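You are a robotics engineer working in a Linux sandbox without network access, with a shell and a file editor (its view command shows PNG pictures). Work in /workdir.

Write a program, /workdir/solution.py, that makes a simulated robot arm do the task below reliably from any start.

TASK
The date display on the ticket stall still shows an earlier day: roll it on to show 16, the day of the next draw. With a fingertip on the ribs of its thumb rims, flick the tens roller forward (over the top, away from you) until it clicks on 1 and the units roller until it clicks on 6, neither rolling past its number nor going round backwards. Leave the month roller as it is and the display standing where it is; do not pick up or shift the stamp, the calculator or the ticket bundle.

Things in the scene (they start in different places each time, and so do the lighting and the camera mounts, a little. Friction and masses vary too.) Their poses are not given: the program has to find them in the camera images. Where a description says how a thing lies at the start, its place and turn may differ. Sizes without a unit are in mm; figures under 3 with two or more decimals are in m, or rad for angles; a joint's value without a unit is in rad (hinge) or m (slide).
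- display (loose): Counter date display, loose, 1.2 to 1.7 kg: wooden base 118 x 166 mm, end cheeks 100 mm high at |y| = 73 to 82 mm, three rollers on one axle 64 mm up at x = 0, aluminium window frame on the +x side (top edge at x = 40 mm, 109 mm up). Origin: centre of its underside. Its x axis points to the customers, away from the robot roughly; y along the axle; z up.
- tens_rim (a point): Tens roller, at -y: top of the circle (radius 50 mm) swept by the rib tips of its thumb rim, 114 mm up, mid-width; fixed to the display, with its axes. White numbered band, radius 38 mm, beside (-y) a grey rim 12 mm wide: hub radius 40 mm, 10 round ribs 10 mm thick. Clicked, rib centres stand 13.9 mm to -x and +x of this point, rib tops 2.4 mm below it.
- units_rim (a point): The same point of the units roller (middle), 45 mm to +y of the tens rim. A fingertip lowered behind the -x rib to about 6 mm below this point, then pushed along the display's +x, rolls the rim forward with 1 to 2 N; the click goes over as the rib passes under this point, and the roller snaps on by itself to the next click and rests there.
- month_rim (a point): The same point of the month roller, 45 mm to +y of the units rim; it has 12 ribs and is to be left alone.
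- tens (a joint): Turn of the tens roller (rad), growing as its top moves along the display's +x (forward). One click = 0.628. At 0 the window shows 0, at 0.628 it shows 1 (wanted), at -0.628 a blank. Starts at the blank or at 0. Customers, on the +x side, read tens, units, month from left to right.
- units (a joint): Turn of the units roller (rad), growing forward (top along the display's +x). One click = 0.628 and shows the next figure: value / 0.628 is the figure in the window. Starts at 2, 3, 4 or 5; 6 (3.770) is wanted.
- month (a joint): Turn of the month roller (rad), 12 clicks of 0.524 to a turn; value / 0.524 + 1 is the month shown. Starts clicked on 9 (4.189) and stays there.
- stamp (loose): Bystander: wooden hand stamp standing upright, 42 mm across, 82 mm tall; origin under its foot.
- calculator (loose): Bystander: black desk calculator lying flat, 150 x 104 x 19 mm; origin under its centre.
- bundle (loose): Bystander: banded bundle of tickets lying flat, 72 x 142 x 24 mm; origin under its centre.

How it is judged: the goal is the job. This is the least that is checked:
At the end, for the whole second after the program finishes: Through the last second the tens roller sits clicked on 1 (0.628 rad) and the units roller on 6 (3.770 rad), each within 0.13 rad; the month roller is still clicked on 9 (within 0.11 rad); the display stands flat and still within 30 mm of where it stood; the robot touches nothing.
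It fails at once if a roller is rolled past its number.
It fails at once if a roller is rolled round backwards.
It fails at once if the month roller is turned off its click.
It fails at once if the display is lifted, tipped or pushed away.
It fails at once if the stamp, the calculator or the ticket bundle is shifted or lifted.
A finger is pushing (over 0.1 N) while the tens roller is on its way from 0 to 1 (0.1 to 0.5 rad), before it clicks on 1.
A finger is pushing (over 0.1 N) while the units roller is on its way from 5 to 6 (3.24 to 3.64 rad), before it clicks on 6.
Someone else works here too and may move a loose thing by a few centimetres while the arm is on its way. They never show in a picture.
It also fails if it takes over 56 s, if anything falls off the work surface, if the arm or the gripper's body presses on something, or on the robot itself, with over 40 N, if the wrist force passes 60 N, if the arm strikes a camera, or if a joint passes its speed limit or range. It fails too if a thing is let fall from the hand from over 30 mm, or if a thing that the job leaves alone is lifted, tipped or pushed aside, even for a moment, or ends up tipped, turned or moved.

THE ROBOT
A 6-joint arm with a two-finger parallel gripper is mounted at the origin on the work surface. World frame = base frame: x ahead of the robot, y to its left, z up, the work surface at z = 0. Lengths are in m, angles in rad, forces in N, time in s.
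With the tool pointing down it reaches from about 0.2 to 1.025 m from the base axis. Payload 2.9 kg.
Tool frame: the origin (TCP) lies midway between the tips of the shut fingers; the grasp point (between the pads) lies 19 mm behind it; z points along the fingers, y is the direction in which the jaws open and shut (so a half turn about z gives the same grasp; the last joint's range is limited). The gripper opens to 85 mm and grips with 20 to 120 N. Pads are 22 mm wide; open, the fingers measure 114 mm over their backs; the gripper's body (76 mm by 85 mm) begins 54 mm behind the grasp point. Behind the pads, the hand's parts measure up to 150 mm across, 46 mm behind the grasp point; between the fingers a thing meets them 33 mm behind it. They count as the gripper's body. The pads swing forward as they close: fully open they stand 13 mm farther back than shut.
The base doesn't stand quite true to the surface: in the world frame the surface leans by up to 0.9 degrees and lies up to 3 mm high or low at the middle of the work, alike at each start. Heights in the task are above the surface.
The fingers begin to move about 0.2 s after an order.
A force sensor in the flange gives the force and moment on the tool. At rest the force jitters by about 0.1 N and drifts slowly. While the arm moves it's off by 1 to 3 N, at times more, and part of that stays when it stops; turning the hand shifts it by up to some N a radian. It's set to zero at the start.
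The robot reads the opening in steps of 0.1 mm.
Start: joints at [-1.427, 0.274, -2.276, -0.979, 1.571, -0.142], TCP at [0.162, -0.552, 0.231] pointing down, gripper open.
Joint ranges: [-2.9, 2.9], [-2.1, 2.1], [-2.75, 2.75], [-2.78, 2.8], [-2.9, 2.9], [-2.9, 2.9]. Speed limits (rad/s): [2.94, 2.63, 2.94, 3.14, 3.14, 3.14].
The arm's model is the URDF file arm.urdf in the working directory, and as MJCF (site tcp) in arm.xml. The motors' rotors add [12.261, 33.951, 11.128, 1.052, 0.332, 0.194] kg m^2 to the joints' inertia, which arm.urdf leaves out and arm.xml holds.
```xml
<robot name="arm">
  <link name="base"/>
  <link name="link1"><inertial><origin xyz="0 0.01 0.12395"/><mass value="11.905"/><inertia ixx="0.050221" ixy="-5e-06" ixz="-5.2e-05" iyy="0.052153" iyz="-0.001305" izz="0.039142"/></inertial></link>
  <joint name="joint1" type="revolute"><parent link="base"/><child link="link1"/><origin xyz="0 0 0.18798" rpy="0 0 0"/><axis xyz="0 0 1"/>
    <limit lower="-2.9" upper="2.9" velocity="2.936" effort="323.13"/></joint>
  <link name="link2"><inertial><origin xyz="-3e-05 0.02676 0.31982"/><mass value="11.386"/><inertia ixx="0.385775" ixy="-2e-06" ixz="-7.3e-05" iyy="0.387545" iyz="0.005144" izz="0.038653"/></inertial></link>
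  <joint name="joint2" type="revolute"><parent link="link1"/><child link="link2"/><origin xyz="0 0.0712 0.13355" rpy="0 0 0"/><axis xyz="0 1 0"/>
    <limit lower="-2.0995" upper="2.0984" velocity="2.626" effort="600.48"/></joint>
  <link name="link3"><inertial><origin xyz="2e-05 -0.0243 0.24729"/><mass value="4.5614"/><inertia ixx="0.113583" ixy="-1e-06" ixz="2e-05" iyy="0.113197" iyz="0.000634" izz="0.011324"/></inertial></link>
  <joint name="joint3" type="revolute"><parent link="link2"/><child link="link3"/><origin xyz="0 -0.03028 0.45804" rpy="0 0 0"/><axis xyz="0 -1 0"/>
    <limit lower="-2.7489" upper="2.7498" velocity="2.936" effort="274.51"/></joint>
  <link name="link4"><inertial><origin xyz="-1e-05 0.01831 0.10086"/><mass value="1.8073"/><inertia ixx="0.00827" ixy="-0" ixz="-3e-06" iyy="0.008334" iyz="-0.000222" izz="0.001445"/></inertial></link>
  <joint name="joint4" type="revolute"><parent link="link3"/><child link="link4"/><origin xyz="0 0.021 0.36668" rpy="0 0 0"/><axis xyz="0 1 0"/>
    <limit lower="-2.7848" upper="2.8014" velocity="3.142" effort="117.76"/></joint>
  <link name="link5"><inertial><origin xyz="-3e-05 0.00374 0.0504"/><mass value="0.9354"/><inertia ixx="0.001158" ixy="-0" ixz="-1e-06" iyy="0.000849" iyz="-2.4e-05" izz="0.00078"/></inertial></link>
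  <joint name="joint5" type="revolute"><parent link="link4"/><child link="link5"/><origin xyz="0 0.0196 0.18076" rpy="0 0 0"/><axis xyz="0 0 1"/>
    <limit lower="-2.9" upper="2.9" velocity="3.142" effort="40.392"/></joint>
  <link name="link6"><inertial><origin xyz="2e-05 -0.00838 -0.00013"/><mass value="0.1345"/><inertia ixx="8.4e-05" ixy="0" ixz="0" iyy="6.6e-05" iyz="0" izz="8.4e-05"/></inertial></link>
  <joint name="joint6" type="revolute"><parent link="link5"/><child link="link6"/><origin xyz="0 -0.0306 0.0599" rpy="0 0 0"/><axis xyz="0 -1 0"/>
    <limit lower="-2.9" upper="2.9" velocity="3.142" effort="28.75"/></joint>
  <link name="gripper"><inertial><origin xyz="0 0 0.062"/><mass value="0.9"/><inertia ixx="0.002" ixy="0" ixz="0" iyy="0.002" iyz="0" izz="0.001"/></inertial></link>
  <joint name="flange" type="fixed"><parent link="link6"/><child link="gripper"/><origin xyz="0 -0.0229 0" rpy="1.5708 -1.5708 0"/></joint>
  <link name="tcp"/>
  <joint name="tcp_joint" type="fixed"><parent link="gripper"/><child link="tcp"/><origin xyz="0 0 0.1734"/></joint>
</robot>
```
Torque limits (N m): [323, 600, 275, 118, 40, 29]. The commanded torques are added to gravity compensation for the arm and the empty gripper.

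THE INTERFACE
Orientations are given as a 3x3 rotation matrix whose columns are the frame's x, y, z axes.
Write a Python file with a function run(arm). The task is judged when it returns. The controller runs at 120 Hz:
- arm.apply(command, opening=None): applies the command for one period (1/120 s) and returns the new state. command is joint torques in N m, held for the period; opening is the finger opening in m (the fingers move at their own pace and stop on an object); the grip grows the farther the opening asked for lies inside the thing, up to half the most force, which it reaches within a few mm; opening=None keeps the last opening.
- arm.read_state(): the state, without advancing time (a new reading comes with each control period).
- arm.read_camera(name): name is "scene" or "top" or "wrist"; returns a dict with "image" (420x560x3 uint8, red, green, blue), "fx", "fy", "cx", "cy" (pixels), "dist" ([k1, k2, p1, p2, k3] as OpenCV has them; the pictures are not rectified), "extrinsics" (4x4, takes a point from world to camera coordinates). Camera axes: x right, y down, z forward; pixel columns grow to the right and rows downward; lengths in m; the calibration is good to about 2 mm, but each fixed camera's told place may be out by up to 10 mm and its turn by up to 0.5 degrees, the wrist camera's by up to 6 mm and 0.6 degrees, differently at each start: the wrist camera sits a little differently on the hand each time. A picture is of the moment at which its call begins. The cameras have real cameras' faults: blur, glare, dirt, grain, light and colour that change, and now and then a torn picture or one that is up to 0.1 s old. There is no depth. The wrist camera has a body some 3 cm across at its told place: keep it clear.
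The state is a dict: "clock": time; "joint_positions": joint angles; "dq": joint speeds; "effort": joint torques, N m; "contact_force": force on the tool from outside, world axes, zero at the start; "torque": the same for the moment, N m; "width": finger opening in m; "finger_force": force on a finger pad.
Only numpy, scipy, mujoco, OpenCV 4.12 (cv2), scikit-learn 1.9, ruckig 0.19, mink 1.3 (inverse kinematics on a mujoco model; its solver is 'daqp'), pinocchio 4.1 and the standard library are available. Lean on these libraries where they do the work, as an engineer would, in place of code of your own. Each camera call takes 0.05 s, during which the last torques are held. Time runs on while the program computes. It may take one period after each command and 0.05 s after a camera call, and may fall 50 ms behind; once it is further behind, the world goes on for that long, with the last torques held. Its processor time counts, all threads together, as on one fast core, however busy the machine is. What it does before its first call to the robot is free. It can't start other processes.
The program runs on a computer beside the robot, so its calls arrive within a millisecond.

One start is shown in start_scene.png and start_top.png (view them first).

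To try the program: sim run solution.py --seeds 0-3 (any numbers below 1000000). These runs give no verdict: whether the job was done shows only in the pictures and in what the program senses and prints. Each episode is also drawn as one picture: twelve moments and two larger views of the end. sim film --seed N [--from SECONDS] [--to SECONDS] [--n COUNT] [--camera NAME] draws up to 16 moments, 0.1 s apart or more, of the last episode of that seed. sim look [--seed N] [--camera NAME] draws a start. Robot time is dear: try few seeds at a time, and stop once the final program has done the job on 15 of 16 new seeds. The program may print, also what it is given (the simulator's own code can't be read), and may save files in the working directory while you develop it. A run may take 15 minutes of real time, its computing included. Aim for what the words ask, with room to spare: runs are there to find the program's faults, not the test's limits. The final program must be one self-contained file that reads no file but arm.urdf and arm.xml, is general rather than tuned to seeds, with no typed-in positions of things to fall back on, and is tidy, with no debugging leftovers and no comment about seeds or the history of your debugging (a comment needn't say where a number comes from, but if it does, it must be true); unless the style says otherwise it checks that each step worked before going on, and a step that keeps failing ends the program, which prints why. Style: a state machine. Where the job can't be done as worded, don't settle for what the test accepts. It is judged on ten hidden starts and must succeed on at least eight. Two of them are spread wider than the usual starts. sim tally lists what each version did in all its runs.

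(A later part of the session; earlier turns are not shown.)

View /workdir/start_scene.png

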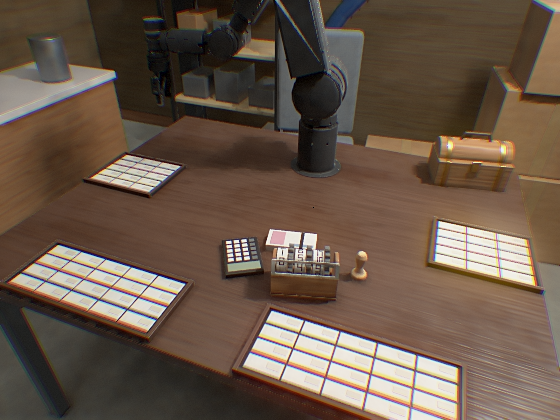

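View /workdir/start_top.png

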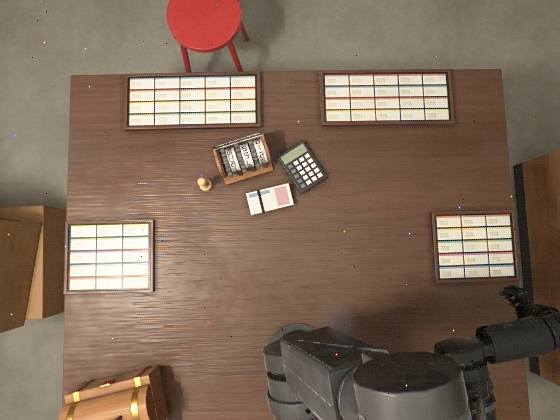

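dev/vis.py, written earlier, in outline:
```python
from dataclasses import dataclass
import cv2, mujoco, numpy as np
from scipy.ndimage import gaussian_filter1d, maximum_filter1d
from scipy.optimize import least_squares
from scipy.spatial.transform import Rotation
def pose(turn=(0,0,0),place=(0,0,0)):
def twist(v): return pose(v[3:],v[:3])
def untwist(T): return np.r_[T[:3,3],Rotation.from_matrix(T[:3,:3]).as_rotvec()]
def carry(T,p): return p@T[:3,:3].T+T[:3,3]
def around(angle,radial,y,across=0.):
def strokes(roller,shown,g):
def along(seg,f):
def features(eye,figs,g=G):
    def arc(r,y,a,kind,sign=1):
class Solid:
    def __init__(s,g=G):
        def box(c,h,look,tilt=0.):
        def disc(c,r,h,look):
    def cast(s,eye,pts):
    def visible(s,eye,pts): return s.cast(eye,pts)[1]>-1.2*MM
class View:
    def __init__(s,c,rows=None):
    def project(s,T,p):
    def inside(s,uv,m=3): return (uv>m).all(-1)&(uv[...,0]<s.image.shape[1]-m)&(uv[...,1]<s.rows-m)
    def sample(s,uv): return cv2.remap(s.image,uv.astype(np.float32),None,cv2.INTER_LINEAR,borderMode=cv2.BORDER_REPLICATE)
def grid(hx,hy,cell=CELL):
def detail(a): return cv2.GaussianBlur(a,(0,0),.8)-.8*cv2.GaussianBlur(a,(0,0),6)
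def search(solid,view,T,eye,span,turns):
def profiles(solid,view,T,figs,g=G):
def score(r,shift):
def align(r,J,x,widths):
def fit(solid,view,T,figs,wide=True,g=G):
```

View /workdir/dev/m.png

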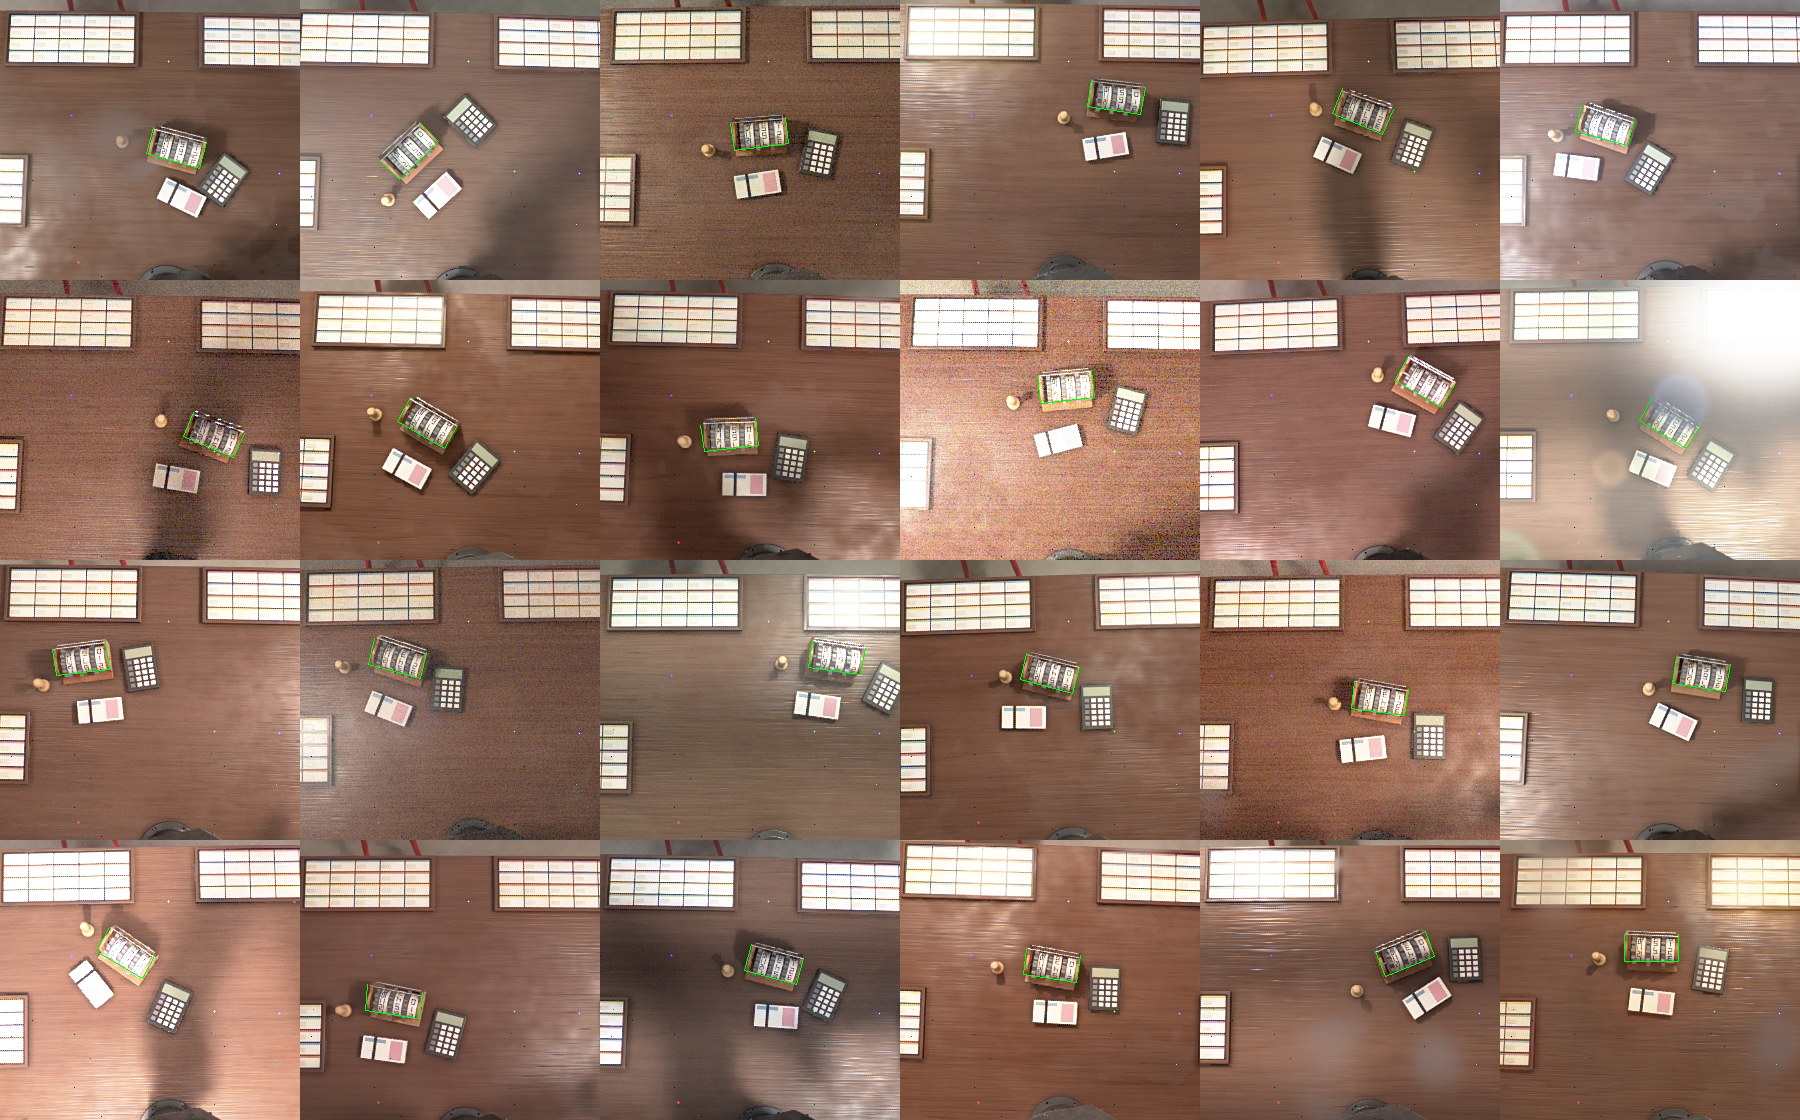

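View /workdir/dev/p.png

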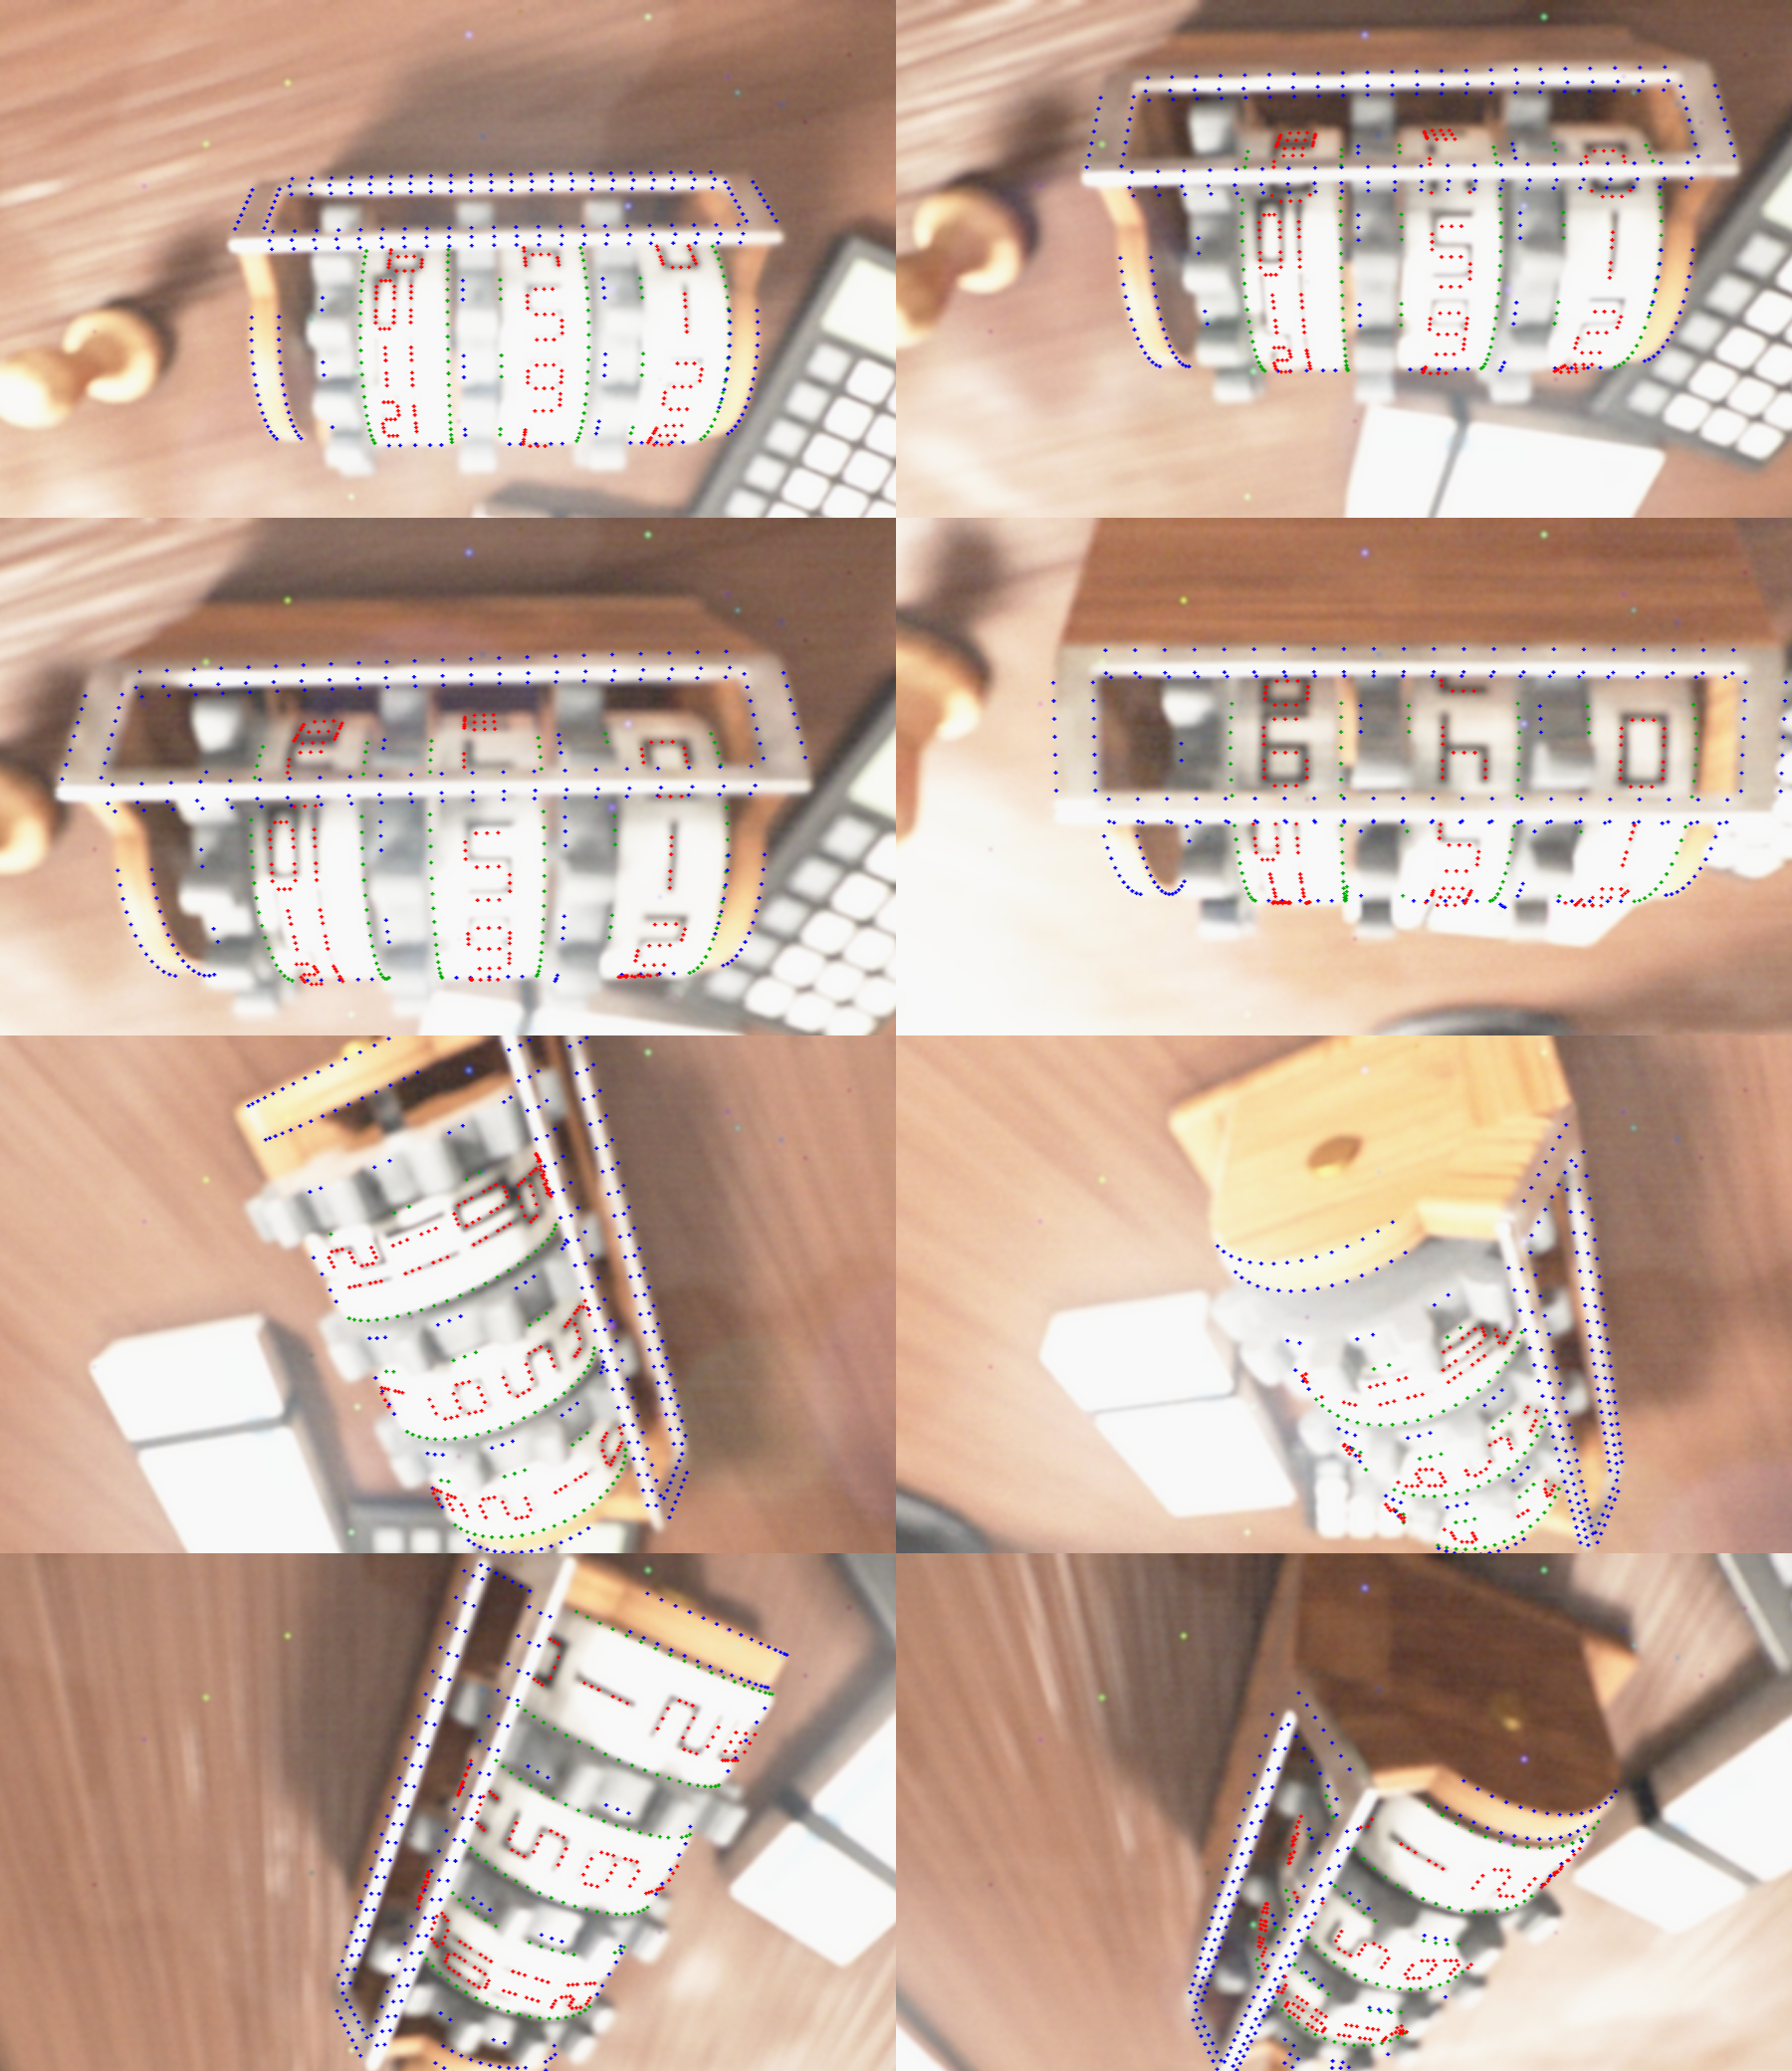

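```bash
cd /workdir; cat > dev/t2.py <<'E'
import sys,pickle,time; sys.path.insert(0,'dev')
from vis import *
np.set_printoptions(precision=2,suppress=True,linewidth=200)
o,l=pickle.load(open('dev/d1.pkl','rb'))
g=dict(G); g.update(win=28.5,ink_r=39.3)
V=[View(c,258) for c in o[3:14]]; figs=(0,4,9)
x=np.array([.466,-.0245,-.002,0,0,-.235, .003,.004,-.002,0,0,0])
names=[n for n in g]
Ts=[twist(x[6:])@v.E@twist(x[:6]) for v in V]
for it in range(6):
    S=Solid(g); ms=[]
    for i,v in enumerate(V):
        T,H,sc,_=fit(S,v,Ts[i],figs,it==0,g); T,H,sc,m=fit(S,v,T,figs,False,g); ms.append(m)
        if it==5: print(i,round(sc,2),untwist(inv(Ts[i])@T)*1e3)
    def res(p):
        gg=dict(zip(names,p[12:])); r=[]
        for v,m in zip(V,ms):
            P=features(m['eye'],figs,gg)[0][m['idx']]
            r.append(((v.project(twist(p[6:12]*1e-3)@v.E@twist(p[:6]*1e-3),P)-m['uv'])*m['n']).sum(1)*m['c']*np.where(m['kind']==INK,1.5,1))
        return np.r_[np.concatenate(r),(p[12:]-[G[n] for n in names])/3]
    s=least_squares(res,np.r_[x*1e3,[g[n] for n in names]],loss='soft_l1',f_scale=.5,max_nfev=8)
    x=s.x[:12]*1e-3; g=dict(zip(names,s.x[12:])); Ts=[twist(x[6:])@v.E@twist(x[:6]) for v in V]
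    print(x*1e3,s.fun.std(),{k:round(float(v),1) for k,v in g.items()})
ims=[draw(S,v,T,figs,g)[:520,100:1000] for v,T in zip(V,Ts)]
cv2.imwrite('dev/p.png',np.vstack([np.hstack(ims[i*2+1:i*2+3]) for i in (0,1,3,4)]))
E
OMP_NUM_THREADS=1 python3 dev/t2.py
```

View /workdir/dev/p.png

```text
[ 467.54  -23.85   -2.01   -0.15    0.1  -235.1     1.55    4.42   -1.11   -0.14   -0.51   -0.01] 0.6968014633647187 {'b0': -71.7, 'b1': -44.0, 'r1': -31.8, 'ink_y': -58.2, 'ink_r': 39.3, 'win': 28.6, 'hw': 4.7, 'hh': 8.5, 'fo': 57.5, 'fi': 54.0, 'ft': 18.9, 'fw': 14.2, 'fy': 81.9, 'fyi': 72.8, 'ch': 35.6, 'm1': -2.5, 'm2': 5.7, 'mw': 3.0}
[ 464.92  -24.51   -1.01   -8.46   51.85 -239.73    2.84    2.88   -1.07   -5.92   -5.95   -5.14] 0.4066141453436518 {'b0': -71.7, 'b1': -44.1, 'r1': -31.4, 'ink_y': -58.1, 'ink_r': 38.4, 'win': 31.7, 'hw': 4.8, 'hh': 8.3, 'fo': 56.5, 'fi': 52.4, 'ft': 18.7, 'fw': 14.7, 'fy': 82.0, 'fyi': 72.7, 'ch': 35.1, 'm1': -2.4, 'm2': 5.7, 'mw': 3.1}
[ 470.31  -25.88   -0.98  -19.18  -30.06 -240.06    2.86    3.1    -1.17   -5.15   -5.89   -5.52] 0.3733487873051748 {'b0': -71.7, 'b1': -44.2, 'r1': -30.9, 'ink_y': -58.1, 'ink_r': 38.1, 'win': 26.9, 'hw': 4.9, 'hh': 8.3, 'fo': 56.1, 'fi': 51.6, 'ft': 18.6, 'fw': 15.0, 'fy': 82.0, 'fyi': 72.6, 'ch': 34.7, 'm1': -2.4, 'm2': 5.7, 'mw': 3.1}
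[ 471.45  -26.14   -0.95  -21.1   -47.08 -240.4     2.86    3.25   -1.14   -4.52   -5.81   -5.7 ] 0.3705135343255527 {'b0': -71.7, 'b1': -44.2, 'r1': -30.7, 'ink_y': -58.1, 'ink_r': 38.0, 'win': 25.9, 'hw': 4.9, 'hh': 8.3, 'fo': 55.9, 'fi': 51.4, 'ft': 18.5, 'fw': 15.1, 'fy': 82.1, 'fyi': 72.4, 'ch': 34.3, 'm1': -2.4, 'm2': 5.7, 'mw': 3.1}
[ 472.93  -26.49   -0.74  -23.9   -70.19 -240.38    2.91    3.25   -1.09   -4.37   -5.91   -5.87] 0.368021046568847 {'b0': -71.7, 'b1': -44.3, 'r1': -30.5, 'ink_y': -58.1, 'ink_r': 37.9, 'win': 24.6, 'hw': 4.9, 'hh': 8.3, 'fo': 55.9, 'fi': 51.2, 'ft': 18.4, 'fw': 15.2, 'fy': 82.0, 'fyi': 72.3, 'ch': 34.1, 'm1': -2.4, 'm2': 5.7, 'mw': 3.1}
0 0.35 [-1.22 -0.04  1.08 -1.51 13.61  3.53]
1 0.44 [-0.49 -0.35 -0.06 -3.85  3.53  1.32]
2 0.48 [-0.45 -0.14  0.01 -1.35  3.73  1.19]
3 0.38 [ 0.21 -0.32 -0.   -4.62 -3.08  3.96]
4 0.35 [-1.41 -0.47  0.18 -5.26 14.26  3.09]
5 0.6 [-0.67  0.03 -0.14  0.81  7.21  0.83]
6 0.48 [ 0.16  0.12 -0.19  1.53 -2.21 -0.44]
7 0.47 [-0.46 -0.55 -0.33 -3.99  4.09 -1.69]
8 0.33 [-0.76 -1.12  0.21 -8.95  5.98 -4.98]
9 0.45 [-0.58  1.03 -0.65  9.07  2.89 -0.52]
10 0.31 [-1.55  3.47 -1.66 11.16  3.47 -2.19]
[ 476.32  -27.34   -0.39  -30.97 -126.32 -239.97    2.92    3.26   -1.22   -4.57   -5.88   -5.97] 0.3751099303029884 {'b0': -71.7, 'b1': -44.3, 'r1': -30.5, 'ink_y': -58.1, 'ink_r': 37.9, 'win': 21.1, 'hw': 4.9, 'hh': 8.3, 'fo': 55.6, 'fi': 51.1, 'ft': 18.4, 'fw': 15.2, 'fy': 82.2, 'fyi': 72.2, 'ch': 34.1, 'm1': -2.4, 'm2': 5.7, 'mw': 3.1}
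```

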